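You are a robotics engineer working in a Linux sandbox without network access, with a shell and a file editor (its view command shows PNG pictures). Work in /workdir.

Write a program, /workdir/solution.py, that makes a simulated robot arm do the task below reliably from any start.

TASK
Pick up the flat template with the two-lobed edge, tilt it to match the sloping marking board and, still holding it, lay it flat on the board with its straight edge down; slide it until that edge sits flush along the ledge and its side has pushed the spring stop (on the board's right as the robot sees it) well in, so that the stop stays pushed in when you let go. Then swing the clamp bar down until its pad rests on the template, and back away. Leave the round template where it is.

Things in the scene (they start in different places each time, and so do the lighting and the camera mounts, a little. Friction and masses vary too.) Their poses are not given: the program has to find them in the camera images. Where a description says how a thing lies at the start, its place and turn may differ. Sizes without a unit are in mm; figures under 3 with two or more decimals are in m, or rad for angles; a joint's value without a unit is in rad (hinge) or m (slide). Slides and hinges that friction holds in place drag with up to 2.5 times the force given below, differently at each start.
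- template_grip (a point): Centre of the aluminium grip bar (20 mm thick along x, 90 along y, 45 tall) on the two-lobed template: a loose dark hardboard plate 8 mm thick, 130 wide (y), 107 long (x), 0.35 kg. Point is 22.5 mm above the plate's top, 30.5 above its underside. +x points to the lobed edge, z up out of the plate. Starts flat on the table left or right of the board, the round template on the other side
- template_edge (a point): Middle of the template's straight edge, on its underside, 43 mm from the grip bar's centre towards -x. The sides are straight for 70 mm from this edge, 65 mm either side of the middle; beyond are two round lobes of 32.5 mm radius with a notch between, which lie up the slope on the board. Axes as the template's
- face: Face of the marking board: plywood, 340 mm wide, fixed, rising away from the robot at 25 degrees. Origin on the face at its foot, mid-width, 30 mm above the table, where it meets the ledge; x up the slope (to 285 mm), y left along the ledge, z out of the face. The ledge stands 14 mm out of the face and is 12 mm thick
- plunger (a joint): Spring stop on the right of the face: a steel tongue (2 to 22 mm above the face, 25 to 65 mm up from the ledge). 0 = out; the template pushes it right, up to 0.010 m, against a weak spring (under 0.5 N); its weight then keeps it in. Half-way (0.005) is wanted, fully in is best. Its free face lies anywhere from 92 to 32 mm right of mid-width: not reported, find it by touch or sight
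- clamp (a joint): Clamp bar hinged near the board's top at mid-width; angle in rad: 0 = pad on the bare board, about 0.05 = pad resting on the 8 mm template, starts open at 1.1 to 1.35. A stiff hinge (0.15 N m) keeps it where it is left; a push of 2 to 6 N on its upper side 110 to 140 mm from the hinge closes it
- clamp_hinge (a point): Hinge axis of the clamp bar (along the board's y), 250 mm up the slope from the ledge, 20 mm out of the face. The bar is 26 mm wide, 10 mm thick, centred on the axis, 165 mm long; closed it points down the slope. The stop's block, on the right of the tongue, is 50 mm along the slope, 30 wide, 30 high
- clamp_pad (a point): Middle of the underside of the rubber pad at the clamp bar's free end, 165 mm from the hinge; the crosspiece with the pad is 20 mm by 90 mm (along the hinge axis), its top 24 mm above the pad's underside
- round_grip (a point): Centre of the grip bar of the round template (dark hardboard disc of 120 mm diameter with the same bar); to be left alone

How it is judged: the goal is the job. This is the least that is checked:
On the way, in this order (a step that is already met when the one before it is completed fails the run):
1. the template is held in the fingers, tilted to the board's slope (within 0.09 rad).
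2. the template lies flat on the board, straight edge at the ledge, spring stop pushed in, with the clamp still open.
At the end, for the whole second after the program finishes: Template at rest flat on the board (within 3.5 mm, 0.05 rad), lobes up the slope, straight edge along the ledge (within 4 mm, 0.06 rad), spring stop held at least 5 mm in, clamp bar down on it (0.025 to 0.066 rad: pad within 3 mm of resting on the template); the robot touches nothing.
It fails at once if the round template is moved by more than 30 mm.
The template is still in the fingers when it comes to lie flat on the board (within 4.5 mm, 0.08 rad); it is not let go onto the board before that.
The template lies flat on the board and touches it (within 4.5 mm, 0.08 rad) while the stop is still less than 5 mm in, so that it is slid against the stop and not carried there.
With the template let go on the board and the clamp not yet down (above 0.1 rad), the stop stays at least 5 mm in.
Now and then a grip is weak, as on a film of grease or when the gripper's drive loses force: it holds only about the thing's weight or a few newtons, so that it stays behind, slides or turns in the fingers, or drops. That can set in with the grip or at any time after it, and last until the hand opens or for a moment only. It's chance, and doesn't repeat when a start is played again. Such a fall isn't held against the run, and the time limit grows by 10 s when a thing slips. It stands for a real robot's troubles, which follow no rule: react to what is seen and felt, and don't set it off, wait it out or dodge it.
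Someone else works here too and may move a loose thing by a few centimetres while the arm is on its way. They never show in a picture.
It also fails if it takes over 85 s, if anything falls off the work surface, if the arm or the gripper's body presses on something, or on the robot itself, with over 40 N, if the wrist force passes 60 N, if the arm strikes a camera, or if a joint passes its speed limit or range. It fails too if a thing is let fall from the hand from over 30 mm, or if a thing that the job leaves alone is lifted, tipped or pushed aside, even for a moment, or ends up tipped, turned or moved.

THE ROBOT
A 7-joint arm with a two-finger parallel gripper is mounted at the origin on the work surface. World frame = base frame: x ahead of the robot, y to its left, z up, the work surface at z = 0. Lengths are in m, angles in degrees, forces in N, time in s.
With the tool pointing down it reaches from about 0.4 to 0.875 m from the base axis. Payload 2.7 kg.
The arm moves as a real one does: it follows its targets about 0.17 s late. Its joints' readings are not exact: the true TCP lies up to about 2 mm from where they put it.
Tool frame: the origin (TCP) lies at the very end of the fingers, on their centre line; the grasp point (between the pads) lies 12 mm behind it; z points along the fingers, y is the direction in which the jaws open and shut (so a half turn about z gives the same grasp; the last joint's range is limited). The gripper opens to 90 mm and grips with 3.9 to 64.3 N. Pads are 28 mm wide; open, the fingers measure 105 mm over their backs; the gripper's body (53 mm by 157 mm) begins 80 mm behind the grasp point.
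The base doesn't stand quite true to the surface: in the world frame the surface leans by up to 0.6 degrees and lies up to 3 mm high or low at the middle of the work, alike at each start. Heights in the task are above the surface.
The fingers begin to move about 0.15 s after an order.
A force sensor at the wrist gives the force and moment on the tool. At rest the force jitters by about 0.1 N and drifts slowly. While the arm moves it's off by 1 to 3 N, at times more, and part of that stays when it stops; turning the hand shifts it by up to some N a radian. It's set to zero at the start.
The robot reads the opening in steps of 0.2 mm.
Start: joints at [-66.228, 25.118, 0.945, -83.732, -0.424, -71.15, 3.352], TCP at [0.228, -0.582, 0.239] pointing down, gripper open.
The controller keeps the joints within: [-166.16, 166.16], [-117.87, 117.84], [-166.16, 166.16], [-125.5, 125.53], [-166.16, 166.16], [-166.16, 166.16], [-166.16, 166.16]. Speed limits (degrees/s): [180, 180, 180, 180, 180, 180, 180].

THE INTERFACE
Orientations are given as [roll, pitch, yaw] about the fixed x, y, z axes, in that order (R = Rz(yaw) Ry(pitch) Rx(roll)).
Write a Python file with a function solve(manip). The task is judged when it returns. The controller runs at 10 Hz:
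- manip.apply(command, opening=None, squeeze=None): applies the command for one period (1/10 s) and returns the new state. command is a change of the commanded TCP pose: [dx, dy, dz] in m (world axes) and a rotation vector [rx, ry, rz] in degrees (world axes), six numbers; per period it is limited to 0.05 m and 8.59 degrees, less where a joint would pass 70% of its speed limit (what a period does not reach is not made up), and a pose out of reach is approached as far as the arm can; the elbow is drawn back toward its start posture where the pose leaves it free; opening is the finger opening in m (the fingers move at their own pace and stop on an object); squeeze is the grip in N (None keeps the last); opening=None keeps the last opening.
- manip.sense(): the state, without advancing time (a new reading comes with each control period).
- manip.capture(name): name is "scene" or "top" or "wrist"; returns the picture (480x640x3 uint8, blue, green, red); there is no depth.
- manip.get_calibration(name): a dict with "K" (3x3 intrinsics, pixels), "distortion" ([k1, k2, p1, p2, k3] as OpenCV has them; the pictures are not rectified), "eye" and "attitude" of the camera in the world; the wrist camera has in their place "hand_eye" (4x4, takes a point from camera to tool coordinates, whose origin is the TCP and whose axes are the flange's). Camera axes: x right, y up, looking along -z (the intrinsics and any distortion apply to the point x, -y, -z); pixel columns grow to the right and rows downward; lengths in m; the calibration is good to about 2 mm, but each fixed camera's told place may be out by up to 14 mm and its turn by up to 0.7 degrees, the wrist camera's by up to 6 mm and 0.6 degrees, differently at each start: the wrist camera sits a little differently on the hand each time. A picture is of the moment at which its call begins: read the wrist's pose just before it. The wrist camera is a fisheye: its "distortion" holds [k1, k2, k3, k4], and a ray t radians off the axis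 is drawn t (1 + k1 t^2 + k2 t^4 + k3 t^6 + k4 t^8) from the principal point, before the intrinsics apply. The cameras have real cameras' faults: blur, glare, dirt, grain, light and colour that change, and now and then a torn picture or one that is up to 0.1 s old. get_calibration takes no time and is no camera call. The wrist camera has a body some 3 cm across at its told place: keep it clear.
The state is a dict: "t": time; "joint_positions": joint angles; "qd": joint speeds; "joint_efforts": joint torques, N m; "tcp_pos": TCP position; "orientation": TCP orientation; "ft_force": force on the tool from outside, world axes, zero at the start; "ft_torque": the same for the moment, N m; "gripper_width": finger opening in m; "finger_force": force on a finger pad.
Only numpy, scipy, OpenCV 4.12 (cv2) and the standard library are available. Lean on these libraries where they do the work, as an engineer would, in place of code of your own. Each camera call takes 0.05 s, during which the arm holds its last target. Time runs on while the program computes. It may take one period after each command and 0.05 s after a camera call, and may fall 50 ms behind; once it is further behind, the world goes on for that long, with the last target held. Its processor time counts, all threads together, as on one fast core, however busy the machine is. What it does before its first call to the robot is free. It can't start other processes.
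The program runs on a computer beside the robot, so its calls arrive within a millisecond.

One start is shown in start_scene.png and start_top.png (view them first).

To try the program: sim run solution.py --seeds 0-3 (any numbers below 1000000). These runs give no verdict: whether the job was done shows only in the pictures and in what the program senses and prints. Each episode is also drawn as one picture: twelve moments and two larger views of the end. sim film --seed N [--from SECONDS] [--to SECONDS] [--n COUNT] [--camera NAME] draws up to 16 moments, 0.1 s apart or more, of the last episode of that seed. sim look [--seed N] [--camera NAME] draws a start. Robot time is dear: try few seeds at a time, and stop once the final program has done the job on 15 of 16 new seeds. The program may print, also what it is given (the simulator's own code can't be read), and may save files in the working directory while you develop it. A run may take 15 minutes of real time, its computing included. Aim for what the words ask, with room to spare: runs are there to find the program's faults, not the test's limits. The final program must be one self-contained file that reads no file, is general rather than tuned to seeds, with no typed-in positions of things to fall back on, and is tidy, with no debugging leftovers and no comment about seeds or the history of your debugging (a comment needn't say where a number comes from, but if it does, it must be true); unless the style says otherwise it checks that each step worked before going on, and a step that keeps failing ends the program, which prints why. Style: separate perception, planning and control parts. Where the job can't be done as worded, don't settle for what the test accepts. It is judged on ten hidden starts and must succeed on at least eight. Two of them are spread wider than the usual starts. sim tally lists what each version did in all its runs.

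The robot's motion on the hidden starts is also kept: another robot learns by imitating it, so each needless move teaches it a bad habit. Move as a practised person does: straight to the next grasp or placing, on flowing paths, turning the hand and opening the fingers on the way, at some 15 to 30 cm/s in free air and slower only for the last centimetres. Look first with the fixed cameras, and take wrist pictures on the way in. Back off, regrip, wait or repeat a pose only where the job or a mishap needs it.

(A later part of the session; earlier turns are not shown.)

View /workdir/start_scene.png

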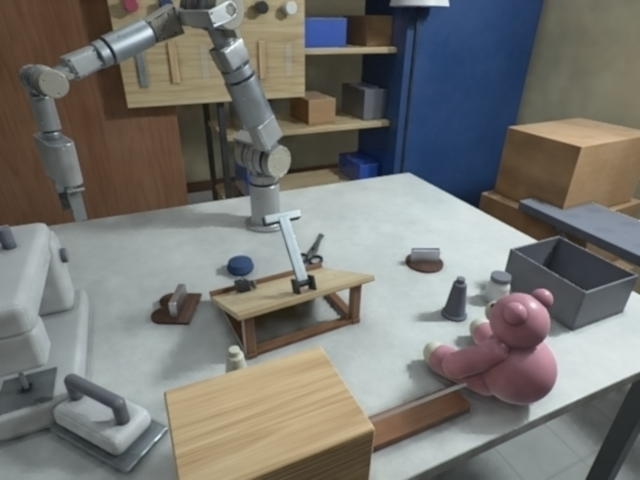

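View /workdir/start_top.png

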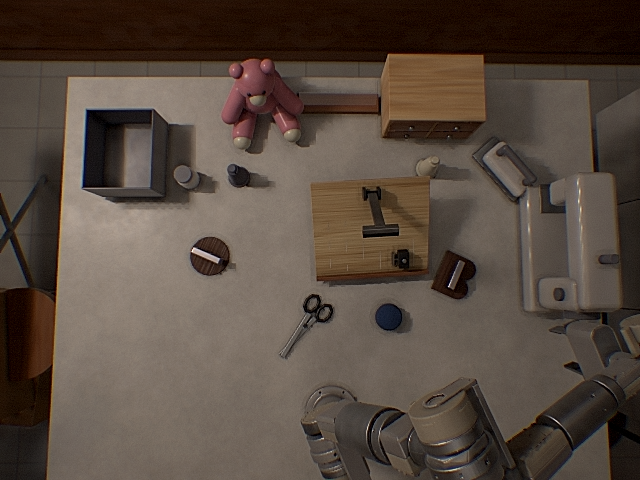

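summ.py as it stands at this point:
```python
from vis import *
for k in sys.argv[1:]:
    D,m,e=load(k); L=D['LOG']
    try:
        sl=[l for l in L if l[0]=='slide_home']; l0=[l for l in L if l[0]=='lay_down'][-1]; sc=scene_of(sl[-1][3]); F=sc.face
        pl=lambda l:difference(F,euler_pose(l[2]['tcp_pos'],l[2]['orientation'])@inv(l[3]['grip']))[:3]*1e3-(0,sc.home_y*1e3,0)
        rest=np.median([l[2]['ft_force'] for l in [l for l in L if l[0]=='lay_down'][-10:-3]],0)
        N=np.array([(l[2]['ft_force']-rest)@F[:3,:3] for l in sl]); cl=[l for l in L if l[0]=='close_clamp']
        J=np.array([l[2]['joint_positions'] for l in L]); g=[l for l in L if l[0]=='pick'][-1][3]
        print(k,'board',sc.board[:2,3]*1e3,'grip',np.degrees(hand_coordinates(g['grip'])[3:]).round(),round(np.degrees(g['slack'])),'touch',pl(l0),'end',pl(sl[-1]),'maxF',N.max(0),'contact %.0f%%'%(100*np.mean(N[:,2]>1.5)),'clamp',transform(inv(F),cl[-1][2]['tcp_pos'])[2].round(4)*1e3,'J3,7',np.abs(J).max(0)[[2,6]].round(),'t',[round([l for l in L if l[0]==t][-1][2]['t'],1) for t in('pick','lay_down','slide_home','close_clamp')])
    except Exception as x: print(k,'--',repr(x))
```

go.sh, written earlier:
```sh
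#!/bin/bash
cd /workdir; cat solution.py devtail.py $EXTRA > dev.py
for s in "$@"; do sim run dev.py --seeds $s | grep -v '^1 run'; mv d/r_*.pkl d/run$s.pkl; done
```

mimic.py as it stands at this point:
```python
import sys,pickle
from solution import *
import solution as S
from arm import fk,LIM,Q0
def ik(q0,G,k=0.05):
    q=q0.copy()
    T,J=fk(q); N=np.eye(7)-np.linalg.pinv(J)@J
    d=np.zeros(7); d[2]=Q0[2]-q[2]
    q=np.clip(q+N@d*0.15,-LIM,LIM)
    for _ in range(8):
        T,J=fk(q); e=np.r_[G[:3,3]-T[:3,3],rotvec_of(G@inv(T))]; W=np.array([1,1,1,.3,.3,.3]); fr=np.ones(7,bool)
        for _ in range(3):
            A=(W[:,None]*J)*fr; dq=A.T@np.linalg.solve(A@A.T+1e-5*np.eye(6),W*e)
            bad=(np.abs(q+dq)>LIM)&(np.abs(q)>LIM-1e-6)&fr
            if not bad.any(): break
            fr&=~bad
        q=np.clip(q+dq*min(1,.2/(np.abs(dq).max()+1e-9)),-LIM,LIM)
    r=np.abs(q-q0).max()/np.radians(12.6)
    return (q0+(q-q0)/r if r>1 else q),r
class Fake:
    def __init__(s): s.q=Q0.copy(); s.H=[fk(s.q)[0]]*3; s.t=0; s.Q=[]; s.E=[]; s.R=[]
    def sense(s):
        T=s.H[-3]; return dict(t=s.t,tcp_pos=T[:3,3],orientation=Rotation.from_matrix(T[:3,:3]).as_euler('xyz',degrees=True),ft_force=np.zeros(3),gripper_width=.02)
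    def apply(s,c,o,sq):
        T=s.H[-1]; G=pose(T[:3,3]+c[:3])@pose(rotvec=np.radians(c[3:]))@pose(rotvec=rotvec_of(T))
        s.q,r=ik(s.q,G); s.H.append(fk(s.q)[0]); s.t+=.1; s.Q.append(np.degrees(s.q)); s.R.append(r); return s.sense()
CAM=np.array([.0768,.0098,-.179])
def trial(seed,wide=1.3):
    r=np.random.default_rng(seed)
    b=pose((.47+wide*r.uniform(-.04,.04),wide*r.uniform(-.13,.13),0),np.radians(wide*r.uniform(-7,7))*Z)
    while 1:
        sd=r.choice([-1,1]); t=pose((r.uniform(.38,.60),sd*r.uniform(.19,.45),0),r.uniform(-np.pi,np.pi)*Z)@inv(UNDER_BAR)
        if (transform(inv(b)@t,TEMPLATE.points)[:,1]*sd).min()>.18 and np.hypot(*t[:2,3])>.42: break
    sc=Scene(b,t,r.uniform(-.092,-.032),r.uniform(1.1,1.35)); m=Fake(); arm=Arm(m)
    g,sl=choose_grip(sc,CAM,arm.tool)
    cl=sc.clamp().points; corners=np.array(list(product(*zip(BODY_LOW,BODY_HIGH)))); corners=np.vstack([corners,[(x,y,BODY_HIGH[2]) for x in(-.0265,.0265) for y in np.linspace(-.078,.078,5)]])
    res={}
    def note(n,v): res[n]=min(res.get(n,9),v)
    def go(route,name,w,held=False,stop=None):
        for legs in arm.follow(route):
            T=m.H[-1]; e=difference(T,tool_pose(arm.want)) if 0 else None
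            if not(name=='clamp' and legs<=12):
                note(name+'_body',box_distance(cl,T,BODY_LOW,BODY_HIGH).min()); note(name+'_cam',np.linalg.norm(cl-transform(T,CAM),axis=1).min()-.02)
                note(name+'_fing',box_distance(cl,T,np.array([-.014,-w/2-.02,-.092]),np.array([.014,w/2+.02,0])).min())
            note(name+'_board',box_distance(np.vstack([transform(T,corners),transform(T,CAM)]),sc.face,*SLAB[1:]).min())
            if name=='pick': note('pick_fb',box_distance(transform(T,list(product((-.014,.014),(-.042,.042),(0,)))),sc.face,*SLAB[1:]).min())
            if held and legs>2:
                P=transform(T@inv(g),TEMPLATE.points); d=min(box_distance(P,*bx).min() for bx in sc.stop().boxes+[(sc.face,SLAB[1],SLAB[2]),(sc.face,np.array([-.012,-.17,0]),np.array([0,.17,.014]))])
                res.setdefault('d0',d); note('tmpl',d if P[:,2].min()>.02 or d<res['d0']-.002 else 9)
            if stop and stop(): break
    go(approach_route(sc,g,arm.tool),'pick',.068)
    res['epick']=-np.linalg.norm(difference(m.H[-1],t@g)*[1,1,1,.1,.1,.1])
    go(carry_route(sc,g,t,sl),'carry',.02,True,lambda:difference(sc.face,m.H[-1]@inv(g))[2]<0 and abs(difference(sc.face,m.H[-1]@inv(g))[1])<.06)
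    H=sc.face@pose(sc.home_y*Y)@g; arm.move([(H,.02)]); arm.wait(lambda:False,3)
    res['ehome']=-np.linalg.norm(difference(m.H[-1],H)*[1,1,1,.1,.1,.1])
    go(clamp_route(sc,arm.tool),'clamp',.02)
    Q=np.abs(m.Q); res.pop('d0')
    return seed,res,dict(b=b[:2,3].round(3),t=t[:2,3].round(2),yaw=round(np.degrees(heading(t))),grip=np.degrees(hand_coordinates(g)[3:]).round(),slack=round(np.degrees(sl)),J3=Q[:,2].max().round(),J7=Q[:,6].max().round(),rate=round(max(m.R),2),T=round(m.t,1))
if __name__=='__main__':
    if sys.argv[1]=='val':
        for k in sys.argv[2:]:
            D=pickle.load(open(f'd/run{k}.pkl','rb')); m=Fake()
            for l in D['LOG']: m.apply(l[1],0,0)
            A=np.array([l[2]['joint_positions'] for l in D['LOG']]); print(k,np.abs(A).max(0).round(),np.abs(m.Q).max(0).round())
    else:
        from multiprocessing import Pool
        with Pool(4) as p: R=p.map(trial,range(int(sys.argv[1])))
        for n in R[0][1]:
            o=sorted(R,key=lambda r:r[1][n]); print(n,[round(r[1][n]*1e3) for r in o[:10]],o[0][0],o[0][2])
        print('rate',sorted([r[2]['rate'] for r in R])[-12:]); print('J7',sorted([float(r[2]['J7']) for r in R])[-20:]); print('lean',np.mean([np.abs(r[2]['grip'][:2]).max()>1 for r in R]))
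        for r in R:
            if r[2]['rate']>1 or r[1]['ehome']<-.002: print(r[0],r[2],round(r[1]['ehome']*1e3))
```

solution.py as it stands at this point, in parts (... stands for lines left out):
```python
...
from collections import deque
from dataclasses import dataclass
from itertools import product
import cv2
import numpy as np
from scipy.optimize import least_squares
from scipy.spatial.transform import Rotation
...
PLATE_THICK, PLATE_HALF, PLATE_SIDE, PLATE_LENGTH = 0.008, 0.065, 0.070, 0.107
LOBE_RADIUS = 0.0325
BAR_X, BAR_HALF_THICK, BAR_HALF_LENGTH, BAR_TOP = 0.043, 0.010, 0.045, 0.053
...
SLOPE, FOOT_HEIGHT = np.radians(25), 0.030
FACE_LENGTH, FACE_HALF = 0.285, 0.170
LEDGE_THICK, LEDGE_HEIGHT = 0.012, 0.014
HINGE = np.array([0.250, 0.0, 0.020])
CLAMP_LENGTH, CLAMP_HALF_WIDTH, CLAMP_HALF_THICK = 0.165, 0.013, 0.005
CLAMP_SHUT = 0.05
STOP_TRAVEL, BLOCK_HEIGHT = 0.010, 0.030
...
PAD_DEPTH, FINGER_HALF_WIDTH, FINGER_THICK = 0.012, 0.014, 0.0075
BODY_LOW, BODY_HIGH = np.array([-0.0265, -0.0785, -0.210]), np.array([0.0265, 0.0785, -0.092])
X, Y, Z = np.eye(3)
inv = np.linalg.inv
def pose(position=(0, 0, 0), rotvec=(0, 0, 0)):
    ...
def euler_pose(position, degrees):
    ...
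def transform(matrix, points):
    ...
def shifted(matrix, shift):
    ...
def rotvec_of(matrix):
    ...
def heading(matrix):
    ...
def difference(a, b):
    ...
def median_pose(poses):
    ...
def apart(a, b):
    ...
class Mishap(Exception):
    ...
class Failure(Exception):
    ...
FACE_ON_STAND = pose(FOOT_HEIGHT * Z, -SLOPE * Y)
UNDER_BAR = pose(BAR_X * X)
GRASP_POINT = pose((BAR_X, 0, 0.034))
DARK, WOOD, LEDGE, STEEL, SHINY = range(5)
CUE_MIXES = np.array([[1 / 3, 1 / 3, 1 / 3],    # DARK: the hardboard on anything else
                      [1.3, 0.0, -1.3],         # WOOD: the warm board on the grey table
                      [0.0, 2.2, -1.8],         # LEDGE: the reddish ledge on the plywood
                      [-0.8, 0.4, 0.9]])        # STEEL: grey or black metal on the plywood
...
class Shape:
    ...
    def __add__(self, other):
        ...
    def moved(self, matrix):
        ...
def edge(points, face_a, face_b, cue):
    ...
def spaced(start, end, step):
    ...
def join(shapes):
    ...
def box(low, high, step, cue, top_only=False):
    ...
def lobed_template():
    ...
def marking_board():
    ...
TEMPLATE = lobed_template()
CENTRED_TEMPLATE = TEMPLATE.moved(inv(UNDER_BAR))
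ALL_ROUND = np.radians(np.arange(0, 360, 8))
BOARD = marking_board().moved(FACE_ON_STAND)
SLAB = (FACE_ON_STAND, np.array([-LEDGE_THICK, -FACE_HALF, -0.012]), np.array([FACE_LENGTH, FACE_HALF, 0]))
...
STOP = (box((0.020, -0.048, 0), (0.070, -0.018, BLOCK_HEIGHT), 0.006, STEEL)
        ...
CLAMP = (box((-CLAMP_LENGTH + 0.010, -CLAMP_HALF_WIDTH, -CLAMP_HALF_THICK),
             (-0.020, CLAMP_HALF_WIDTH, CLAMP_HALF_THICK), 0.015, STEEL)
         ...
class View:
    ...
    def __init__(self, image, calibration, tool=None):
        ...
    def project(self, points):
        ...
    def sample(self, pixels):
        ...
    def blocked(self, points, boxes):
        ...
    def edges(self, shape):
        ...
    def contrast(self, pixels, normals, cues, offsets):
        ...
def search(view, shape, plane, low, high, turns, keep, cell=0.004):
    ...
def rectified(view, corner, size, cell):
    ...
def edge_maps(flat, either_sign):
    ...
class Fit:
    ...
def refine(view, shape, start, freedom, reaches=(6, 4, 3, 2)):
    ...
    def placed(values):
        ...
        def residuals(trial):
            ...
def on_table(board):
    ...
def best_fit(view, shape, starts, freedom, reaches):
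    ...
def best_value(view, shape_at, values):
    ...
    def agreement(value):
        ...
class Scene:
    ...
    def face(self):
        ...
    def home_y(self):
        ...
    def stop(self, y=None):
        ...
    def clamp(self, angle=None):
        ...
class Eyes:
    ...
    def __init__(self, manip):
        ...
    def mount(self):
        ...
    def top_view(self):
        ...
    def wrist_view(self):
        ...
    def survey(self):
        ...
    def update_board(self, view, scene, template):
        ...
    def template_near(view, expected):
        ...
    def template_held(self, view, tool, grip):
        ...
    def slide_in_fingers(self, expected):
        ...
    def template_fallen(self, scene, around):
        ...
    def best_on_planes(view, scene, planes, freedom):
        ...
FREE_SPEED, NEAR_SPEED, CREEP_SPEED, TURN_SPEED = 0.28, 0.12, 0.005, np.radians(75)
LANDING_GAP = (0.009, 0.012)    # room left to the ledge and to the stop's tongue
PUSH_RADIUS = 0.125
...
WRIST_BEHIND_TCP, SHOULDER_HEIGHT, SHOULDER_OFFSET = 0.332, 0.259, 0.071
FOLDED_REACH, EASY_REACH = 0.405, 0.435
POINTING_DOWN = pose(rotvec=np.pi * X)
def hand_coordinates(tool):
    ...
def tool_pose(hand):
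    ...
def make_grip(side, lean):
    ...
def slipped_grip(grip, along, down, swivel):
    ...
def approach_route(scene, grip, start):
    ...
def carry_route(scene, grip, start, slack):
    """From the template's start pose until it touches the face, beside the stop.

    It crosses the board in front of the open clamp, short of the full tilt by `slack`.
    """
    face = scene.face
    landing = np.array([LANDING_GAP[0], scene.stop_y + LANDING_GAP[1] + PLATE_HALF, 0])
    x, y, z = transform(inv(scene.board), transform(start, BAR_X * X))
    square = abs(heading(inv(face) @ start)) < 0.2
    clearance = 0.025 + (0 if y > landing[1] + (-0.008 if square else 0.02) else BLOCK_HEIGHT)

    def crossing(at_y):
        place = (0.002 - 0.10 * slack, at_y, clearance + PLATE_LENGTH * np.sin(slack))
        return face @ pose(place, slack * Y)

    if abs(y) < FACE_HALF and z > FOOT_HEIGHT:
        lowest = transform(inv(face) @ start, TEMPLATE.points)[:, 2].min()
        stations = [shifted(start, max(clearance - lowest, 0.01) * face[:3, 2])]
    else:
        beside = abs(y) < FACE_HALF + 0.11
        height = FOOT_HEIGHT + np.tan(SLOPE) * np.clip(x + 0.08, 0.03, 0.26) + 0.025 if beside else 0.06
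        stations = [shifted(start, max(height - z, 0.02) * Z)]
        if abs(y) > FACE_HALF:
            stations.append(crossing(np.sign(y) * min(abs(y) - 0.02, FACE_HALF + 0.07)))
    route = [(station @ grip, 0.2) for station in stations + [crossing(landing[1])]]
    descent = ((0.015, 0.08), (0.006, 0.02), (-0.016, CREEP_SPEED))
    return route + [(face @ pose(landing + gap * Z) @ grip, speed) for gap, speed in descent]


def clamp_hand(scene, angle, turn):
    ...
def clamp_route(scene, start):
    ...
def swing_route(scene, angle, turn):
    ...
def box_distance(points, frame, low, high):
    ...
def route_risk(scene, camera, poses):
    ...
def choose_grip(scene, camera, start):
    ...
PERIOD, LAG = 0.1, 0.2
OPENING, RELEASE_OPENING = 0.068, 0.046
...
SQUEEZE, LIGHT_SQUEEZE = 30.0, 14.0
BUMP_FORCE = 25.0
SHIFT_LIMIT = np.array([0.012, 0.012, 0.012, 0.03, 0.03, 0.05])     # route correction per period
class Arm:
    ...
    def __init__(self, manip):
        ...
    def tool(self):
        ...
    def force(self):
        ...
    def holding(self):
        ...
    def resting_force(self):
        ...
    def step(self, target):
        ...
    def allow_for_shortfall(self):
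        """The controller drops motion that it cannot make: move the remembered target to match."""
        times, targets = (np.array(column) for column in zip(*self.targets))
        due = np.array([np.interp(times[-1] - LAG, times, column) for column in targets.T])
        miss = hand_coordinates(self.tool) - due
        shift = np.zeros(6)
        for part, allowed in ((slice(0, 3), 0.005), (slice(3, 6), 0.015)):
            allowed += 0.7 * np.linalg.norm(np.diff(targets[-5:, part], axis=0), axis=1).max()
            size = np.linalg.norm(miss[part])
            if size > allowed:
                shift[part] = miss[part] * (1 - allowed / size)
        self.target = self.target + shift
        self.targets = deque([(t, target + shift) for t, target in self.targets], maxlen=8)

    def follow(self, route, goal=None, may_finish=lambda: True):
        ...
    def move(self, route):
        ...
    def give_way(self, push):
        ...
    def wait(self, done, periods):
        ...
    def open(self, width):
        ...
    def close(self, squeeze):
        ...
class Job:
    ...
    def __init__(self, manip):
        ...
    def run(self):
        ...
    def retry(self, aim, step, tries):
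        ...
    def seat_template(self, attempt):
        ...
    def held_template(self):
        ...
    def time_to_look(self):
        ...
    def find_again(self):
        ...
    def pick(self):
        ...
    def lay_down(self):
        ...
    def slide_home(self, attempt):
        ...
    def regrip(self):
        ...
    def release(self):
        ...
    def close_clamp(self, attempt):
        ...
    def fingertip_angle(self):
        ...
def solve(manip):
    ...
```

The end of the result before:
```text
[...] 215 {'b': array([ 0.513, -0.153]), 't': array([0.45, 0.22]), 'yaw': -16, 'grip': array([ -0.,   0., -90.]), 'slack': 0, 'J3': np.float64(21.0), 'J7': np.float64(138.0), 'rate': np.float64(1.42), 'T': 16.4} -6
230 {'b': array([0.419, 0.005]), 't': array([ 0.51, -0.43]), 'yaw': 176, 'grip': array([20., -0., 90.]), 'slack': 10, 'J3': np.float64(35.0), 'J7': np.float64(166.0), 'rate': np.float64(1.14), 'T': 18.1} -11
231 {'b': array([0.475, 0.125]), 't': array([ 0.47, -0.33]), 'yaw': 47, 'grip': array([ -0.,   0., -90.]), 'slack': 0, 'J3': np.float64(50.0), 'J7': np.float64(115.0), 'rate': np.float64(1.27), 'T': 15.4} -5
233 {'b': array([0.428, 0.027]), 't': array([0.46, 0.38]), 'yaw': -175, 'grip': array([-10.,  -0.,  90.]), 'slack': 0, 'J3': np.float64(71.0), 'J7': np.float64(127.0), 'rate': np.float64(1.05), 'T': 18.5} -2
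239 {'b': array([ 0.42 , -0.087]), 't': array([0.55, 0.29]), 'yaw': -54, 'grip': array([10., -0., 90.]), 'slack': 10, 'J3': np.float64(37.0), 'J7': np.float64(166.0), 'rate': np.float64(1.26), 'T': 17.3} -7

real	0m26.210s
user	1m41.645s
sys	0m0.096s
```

```bash
cd /workdir; python3 - <<'E'
s=open('solution.py').read()
def rep(a,b):
    global s
    assert a in s,a
    s=s.replace(a,b)
rep("((slice(0, 3), 0.005), (slice(3, 6), 0.015))","((slice(0, 3), 0.0025), (slice(3, 6), 0.007))")
rep("allowed += 0.7 * np","allowed += 0.8 * np")
rep("route = [(station @ grip, 0.2) for station in stations + [crossing(landing[1])]]","route = [(station @ grip, 0.2) for station in stations] + [(crossing(landing[1]) @ grip, 0.17)]")
open('solution.py','w').write(s)
s=open('mimic.py').read()
s=s.replace("    H=sc.face@pose(sc.home_y*Y)@g;","    res['eland']=-np.linalg.norm(difference(sc.face@pose((.009,sc.home_y+.022,0)),m.H[-1]@inv(g))*[1,1,0,.1,.1,.1])\n    H=sc.face@pose(sc.home_y*Y)@g;")
s=s.replace("r[2]['rate']>1 or r[1]['ehome']<-.002","r[1]['ehome']<-.003 or r[1]['eland']<-.004")
open('mimic.py','w').write(s)
E
export OMP_NUM_THREADS=1; python3 mimic.py 240 | sed 's/np.float64//g; s/array//g'
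```

```bash
cd /workdir; ./go.sh 4 5 7 8 10 13; python3 summ.py 4 5 7 8 10 13
```

```text
pick_body [59, 64, 64, 65, 67, 68, 70, 75, 76, 77] 91 {'b': ([0.447, 0.139]), 't': ([0.55, 0.47]), 'yaw': -78, 'grip': ([-0., -0., 90.]), 'slack': 0, 'J3': (44.0), 'J7': (94.0), 'rate': (0.72), 'T': 18.4}
pick_cam [97, 100, 100, 104, 107, 110, 111, 115, 115, 116] 36 {'b': ([ 0.437, -0.034]), 't': ([0.49, 0.31]), 'yaw': 13, 'grip': ([ 10.,   0., -90.]), 'slack': 10, 'J3': (44.0), 'J7': (107.0), 'rate': (1.02), 'T': 17.3}
pick_fing [72, 73, 74, 75, 76, 77, 77, 77, 78, 78] 233 {'b': ([0.428, 0.027]), 't': ([0.46, 0.38]), 'yaw': -175, 'grip': ([-10.,  -0.,  90.]), 'slack': 0, 'J3': (72.0), 'J7': (127.0), 'rate': (0.89), 'T': 18.7}
pick_board [28, 32, 38, 43, 44, 49, 52, 54, 55, 57] 91 {'b': ([0.447, 0.139]), 't': ([0.55, 0.47]), 'yaw': -78, 'grip': ([-0., -0., 90.]), 'slack': 0, 'J3': (44.0), 'J7': (94.0), 'rate': (0.72), 'T': 18.4}
pick_fb [45, 46, 50, 50, 50, 57, 60, 60, 60, 63] 57 {'b': ([ 0.489, -0.011]), 't': ([ 0.52, -0.23]), 'yaw': -59, 'grip': ([ -0.,   0., -90.]), 'slack': 0, 'J3': (23.0), 'J7': (125.0), 'rate': (0.82), 'T': 16.2}
epick [-10, 0, 0, 0, 0, 0, 0, 0, 0, 0] 173 {'b': ([0.425, 0.002]), 't': ([0.47, 0.31]), 'yaw': 106, 'grip': ([-20.,   0., -90.]), 'slack': 0, 'J3': (73.0), 'J7': (166.0), 'rate': (1.2), 'T': 18.3}
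carry_body [22, 22, 22, 23, 23, 23, 23, 23, 23, 24] 87 {'b': ([0.477, 0.096]), 't': ([ 0.48, -0.34]), 'yaw': -72, 'grip': ([ -0.,   0., -90.]), 'slack': 0, 'J3': (48.0), 'J7': (126.0), 'rate': (1.14), 'T': 15.7}
carry_cam [80, 80, 82, 86, 87, 87, 88, 88, 90, 90] 197 {'b': ([0.515, 0.096]), 't': ([ 0.49, -0.42]), 'yaw': 174, 'grip': ([-0., -0., 90.]), 'slack': 0, 'J3': (27.0), 'J7': (112.0), 'rate': (0.75), 'T': 16.8}
carry_fing [76, 76, 77, 77, 78, 78, 78, 78, 80, 80] 87 {'b': ([0.477, 0.096]), 't': ([ 0.48, -0.34]), 'yaw': -72, 'grip': ([ -0.,   0., -90.]), 'slack': 0, 'J3': (48.0), 'J7': (126.0), 'rate': (1.14), 'T': 15.7}
carry_board [29, 36, 41, 45, 48, 50, 56, 56, 56, 61] 91 {'b': ([0.447, 0.139]), 't': ([0.55, 0.47]), 'yaw': -78, 'grip': ([-0., -0., 90.]), 'slack': 0, 'J3': (44.0), 'J7': (94.0), 'rate': (0.72), 'T': 18.4}
tmpl [7, 8, 9, 9, 10, 10, 10, 10, 10, 11] 145 {'b': ([ 0.48 , -0.078]), 't': ([0.57, 0.41]), 'yaw': -82, 'grip': ([-0., -0., 90.]), 'slack': 0, 'J3': (33.0), 'J7': (142.0), 'rate': (1.41), 'T': 17.5}
eland [-7, -4, -3, -3, -3, -3, -3, -3, -3, -3] 230 {'b': ([0.419, 0.005]), 't': ([ 0.51, -0.43]), 'yaw': 176, 'grip': ([20., -0., 90.]), 'slack': 10, 'J3': (36.0), 'J7': (166.0), 'rate': (1.18), 'T': 18.3}
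ehome [-11, -6, -5, -5, -4, -4, -3, -3, -3, -3] 230 {'b': ([0.419, 0.005]), 't': ([ 0.51, -0.43]), 'yaw': 176, 'grip': ([20., -0., 90.]), 'slack': 10, 'J3': (36.0), 'J7': (166.0), 'rate': (1.18), 'T': 18.3}
clamp_body [15, 21, 21, 22, 22, 23, 23, 23, 23, 23] 230 {'b': ([0.419, 0.005]), 't': ([ 0.51, -0.43]), 'yaw': 176, 'grip': ([20., -0., 90.]), 'slack': 10, 'J3': (36.0), 'J7': (166.0), 'rate': (1.18), 'T': 18.3}
clamp_cam [86, 87, 87, 91, 91, 91, 94, 94, 94, 94] 230 {'b': ([0.419, 0.005]), 't': ([ 0.51, -0.43]), 'yaw': 176, 'grip': ([20., -0., 90.]), 'slack': 10, 'J3': (36.0), 'J7': (166.0), 'rate': (1.18), 'T': 18.3}
clamp_fing [9, 19, 20, 21, 21, 21, 21, 21, 22, 22] 184 {'b': ([0.42 , 0.028]), 't': ([ 0.52, -0.22]), 'yaw': -39, 'grip': ([ 20.,   0., -90.]), 'slack': 10, 'J3': (38.0), 'J7': (91.0), 'rate': (1.43), 'T': 16.0}
clamp_board [73, 73, 73, 73, 74, 74, 74, 74, 74, 74] 164 {'b': ([ 0.426, -0.049]), 't': ([0.38, 0.43]), 'yaw': 12, 'grip': ([ 10.,   0., -90.]), 'slack': 10, 'J3': (50.0), 'J7': (123.0), 'rate': (1.1), 'T': 18.3}
rate [(1.19), (1.2), (1.21), (1.22), (1.26), (1.27), (1.27), (1.29), (1.41), (1.41), (1.43), (1.48)]
J7 [155.0, 155.0, 156.0, 157.0, 157.0, 158.0, 160.0, 163.0, 165.0, 166.0, 166.0, 166.0, 166.0, 166.0, 166.0, 166.0, 166.0, 166.0, 166.0, 166.0]
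lean 0.09583333333333334
3 {'b': ([ 0.427, -0.089]), 't': ([0.36, 0.31]), 'yaw': -8, 'grip': ([ -0.,   0., -90.]), 'slack': 10, 'J3': (49.0), 'J7': (146.0), 'rate': (1.14), 'T': 17.4} -3
11 {'b': ([ 0.431, -0.   ]), 't': ([0.45, 0.45]), 'yaw': -155, 'grip': ([10., -0., 90.]), 'slack': 10, 'J3': (45.0), 'J7': (166.0), 'rate': (1.06), 'T': 19.4} -4
38 {'b': ([ 0.469, -0.085]), 't': ([0.45, 0.31]), 'yaw': -6, 'grip': ([ -0.,   0., -90.]), 'slack': 0, 'J3': (39.0), 'J7': (137.0), 'rate': (1.27), 'T': 17.0} -3
56 {'b': ([ 0.494, -0.163]), 't': ([0.47, 0.22]), 'yaw': 38, 'grip': ([ -0.,   0., -90.]), 'slack': 0, 'J3': (34.0), 'J7': (96.0), 'rate': (1.19), 'T': 17.0} -3
67 {'b': ([ 0.461, -0.126]), 't': ([0.5 , 0.34]), 'yaw': -69, 'grip': ([-0., -0., 90.]), 'slack': 0, 'J3': (40.0), 'J7': (148.0), 'rate': (1.48), 'T': 17.2} -3
121 {'b': ([ 0.484, -0.068]), 't': ([0.47, 0.41]), 'yaw': -20, 'grip': ([ -0.,   0., -90.]), 'slack': 0, 'J3': (33.0), 'J7': (156.0), 'rate': (1.1), 'T': 17.6} -3
127 {'b': ([ 0.424, -0.098]), 't': ([0.49, 0.33]), 'yaw': 166, 'grip': ([10., -0., 90.]), 'slack': 10, 'J3': (40.0), 'J7': (166.0), 'rate': (1.02), 'T': 19.0} -4
142 {'b': ([ 0.42 , -0.133]), 't': ([0.56, 0.47]), 'yaw': -98, 'grip': ([-0., -0., 90.]), 'slack': 10, 'J3': (49.0), 'J7': (166.0), 'rate': (1.14), 'T': 18.7} -5
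145 {'b': ([ 0.48 , -0.078]), 't': ([0.57, 0.41]), 'yaw': -82, 'grip': ([-0., -0., 90.]), 'slack': 0, 'J3': (33.0), 'J7': (142.0), 'rate': (1.41), 'T': 17.5} -3
162 {'b': ([ 0.425, -0.09 ]), 't': ([0.38, 0.39]), 'yaw': -93, 'grip': ([10., -0., 90.]), 'slack': 10, 'J3': (40.0), 'J7': (166.0), 'rate': (1.22), 'T': 18.2} -5
168 {'b': ([ 0.446, -0.156]), 't': ([0.45, 0.24]), 'yaw': -27, 'grip': ([ -0.,   0., -90.]), 'slack': 10, 'J3': (38.0), 'J7': (151.0), 'rate': (1.14), 'T': 16.8} -3
215 {'b': ([ 0.513, -0.153]), 't': ([0.45, 0.22]), 'yaw': -16, 'grip': ([ -0.,   0., -90.]), 'slack': 0, 'J3': (22.0), 'J7': (138.0), 'rate': (1.41), 'T': 16.7} -3
230 {'b': ([0.419, 0.005]), 't': ([ 0.51, -0.43]), 'yaw': 176, 'grip': ([20., -0., 90.]), 'slack': 10, 'J3': (36.0), 'J7': (166.0), 'rate': (1.18), 'T': 18.3} -11
239 {'b': ([ 0.42 , -0.087]), 't': ([0.55, 0.29]), 'yaw': -54, 'grip': ([10., -0., 90.]), 'slack': 10, 'J3': (37.0), 'J7': (166.0), 'rate': (1.26), 'T': 17.9} -6
```

```text
seed 4: ran (20.01 s, 0.26 s of it while the program computed)
  peaks (forces smoothed over 0.04 s; joint_speed as a share of its limit): {'wrist_N': 26.31, 'joint_speed': 0.48}
seed 4 drawn, picture: /workdir/pics/film_31_4.png
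seed 5: stopped at 54.48 s: the program stopped with an error, or used up its computing time (54.48 s, 4.38 s of it while the program computed)
  peaks (forces smoothed over 0.04 s; joint_speed as a share of its limit): {'wrist_N': 30.09, 'joint_speed': 0.39}
  printed:
    Traceback (most recent call last):
      File "/workdir/dev.py", line 1021, in solve
        finally: pickle.dump(dict(LOG=s.LOG,PIC=s.PIC,cal=cal),open('/workdir/d/r_%d.pkl'%int(time.time()*1000),'wb'))
                 ~~~~~~~~~~~^^^^^^^^^^^^^^^^^^^^^^^^^^^^^^^^^^^^^^^^^^^^^^^^^^^^^^^^^^^^^^^^^^^^^^^^^^^^^^^^^^^^^^^^^^
    OSError: [Errno 27] File too large
    12.9 s: the template is not seen to lie against the ledge and the stop
    24.3 s: the template is not seen to lie against the ledge and the stop
    35.5 s: the template is not seen to lie against the ledge and the stop
    44.9 s: the template is not seen to lie against the ledge and the stop
    54.3 s: the template is not seen to lie against the ledge and the stop
    Stopped: could not seat the template in 5 tries
seed 5 drawn, picture: /workdir/pics/film_32_5.png
seed 7: ran (20.77 s, 0.32 s of it while the program computed)
  peaks (forces smoothed over 0.04 s; joint_speed as a share of its limit): {'wrist_N': 20.2, 'joint_speed': 0.49}
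seed 7 drawn, picture: /workdir/pics/film_33_7.png
seed 8: ran (18.92 s, 0.27 s of it while the program computed)
  peaks (forces smoothed over 0.04 s; joint_speed as a share of its limit): {'wrist_N': 21.73, 'joint_speed': 0.43}; upsets: ['template was moved 16 mm at 1.4 s']
seed 8 drawn, picture: /workdir/pics/film_34_8.png
seed 10: ran (18.76 s, 0.26 s of it while the program computed)
  peaks (forces smoothed over 0.04 s; joint_speed as a share of its limit): {'wrist_N': 28.8, 'joint_speed': 0.5}
seed 10 drawn, picture: /workdir/pics/film_35_10.png
seed 13: ran (18.84 s, 0.24 s of it while the program computed)
  peaks (forces smoothed over 0.04 s; joint_speed as a share of its limit): {'wrist_N': 26.65, 'joint_speed': 0.48}; upsets: ['template was moved 32 mm at 3.6 s']
seed 13 drawn, picture: /workdir/pics/film_36_13.png
4 board [506.2 -42. ] grip [-0. -0. 90.] 0 touch [10.1 22.6  4.6] end [-3.7  2.8  5.7] maxF [ 4.1 12.4 28.3] contact 78% clamp 37.5 J3,7 [ 26. 112.] t [6.3, 11.3, 13.1, 17.9]
Traceback (most recent call last):
  File "/workdir/summ.py", line 3, in <module>
    D,m,e=load(k); L=D['LOG']
          ~~~~^^^
  File "/workdir/vis.py", line 11, in load
    D=pickle.load(open(f'd/run{k}.pkl','rb')); m=M(D); return D,m,Eyes(m)
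_pickle.UnpicklingError: pickle data was truncated
```

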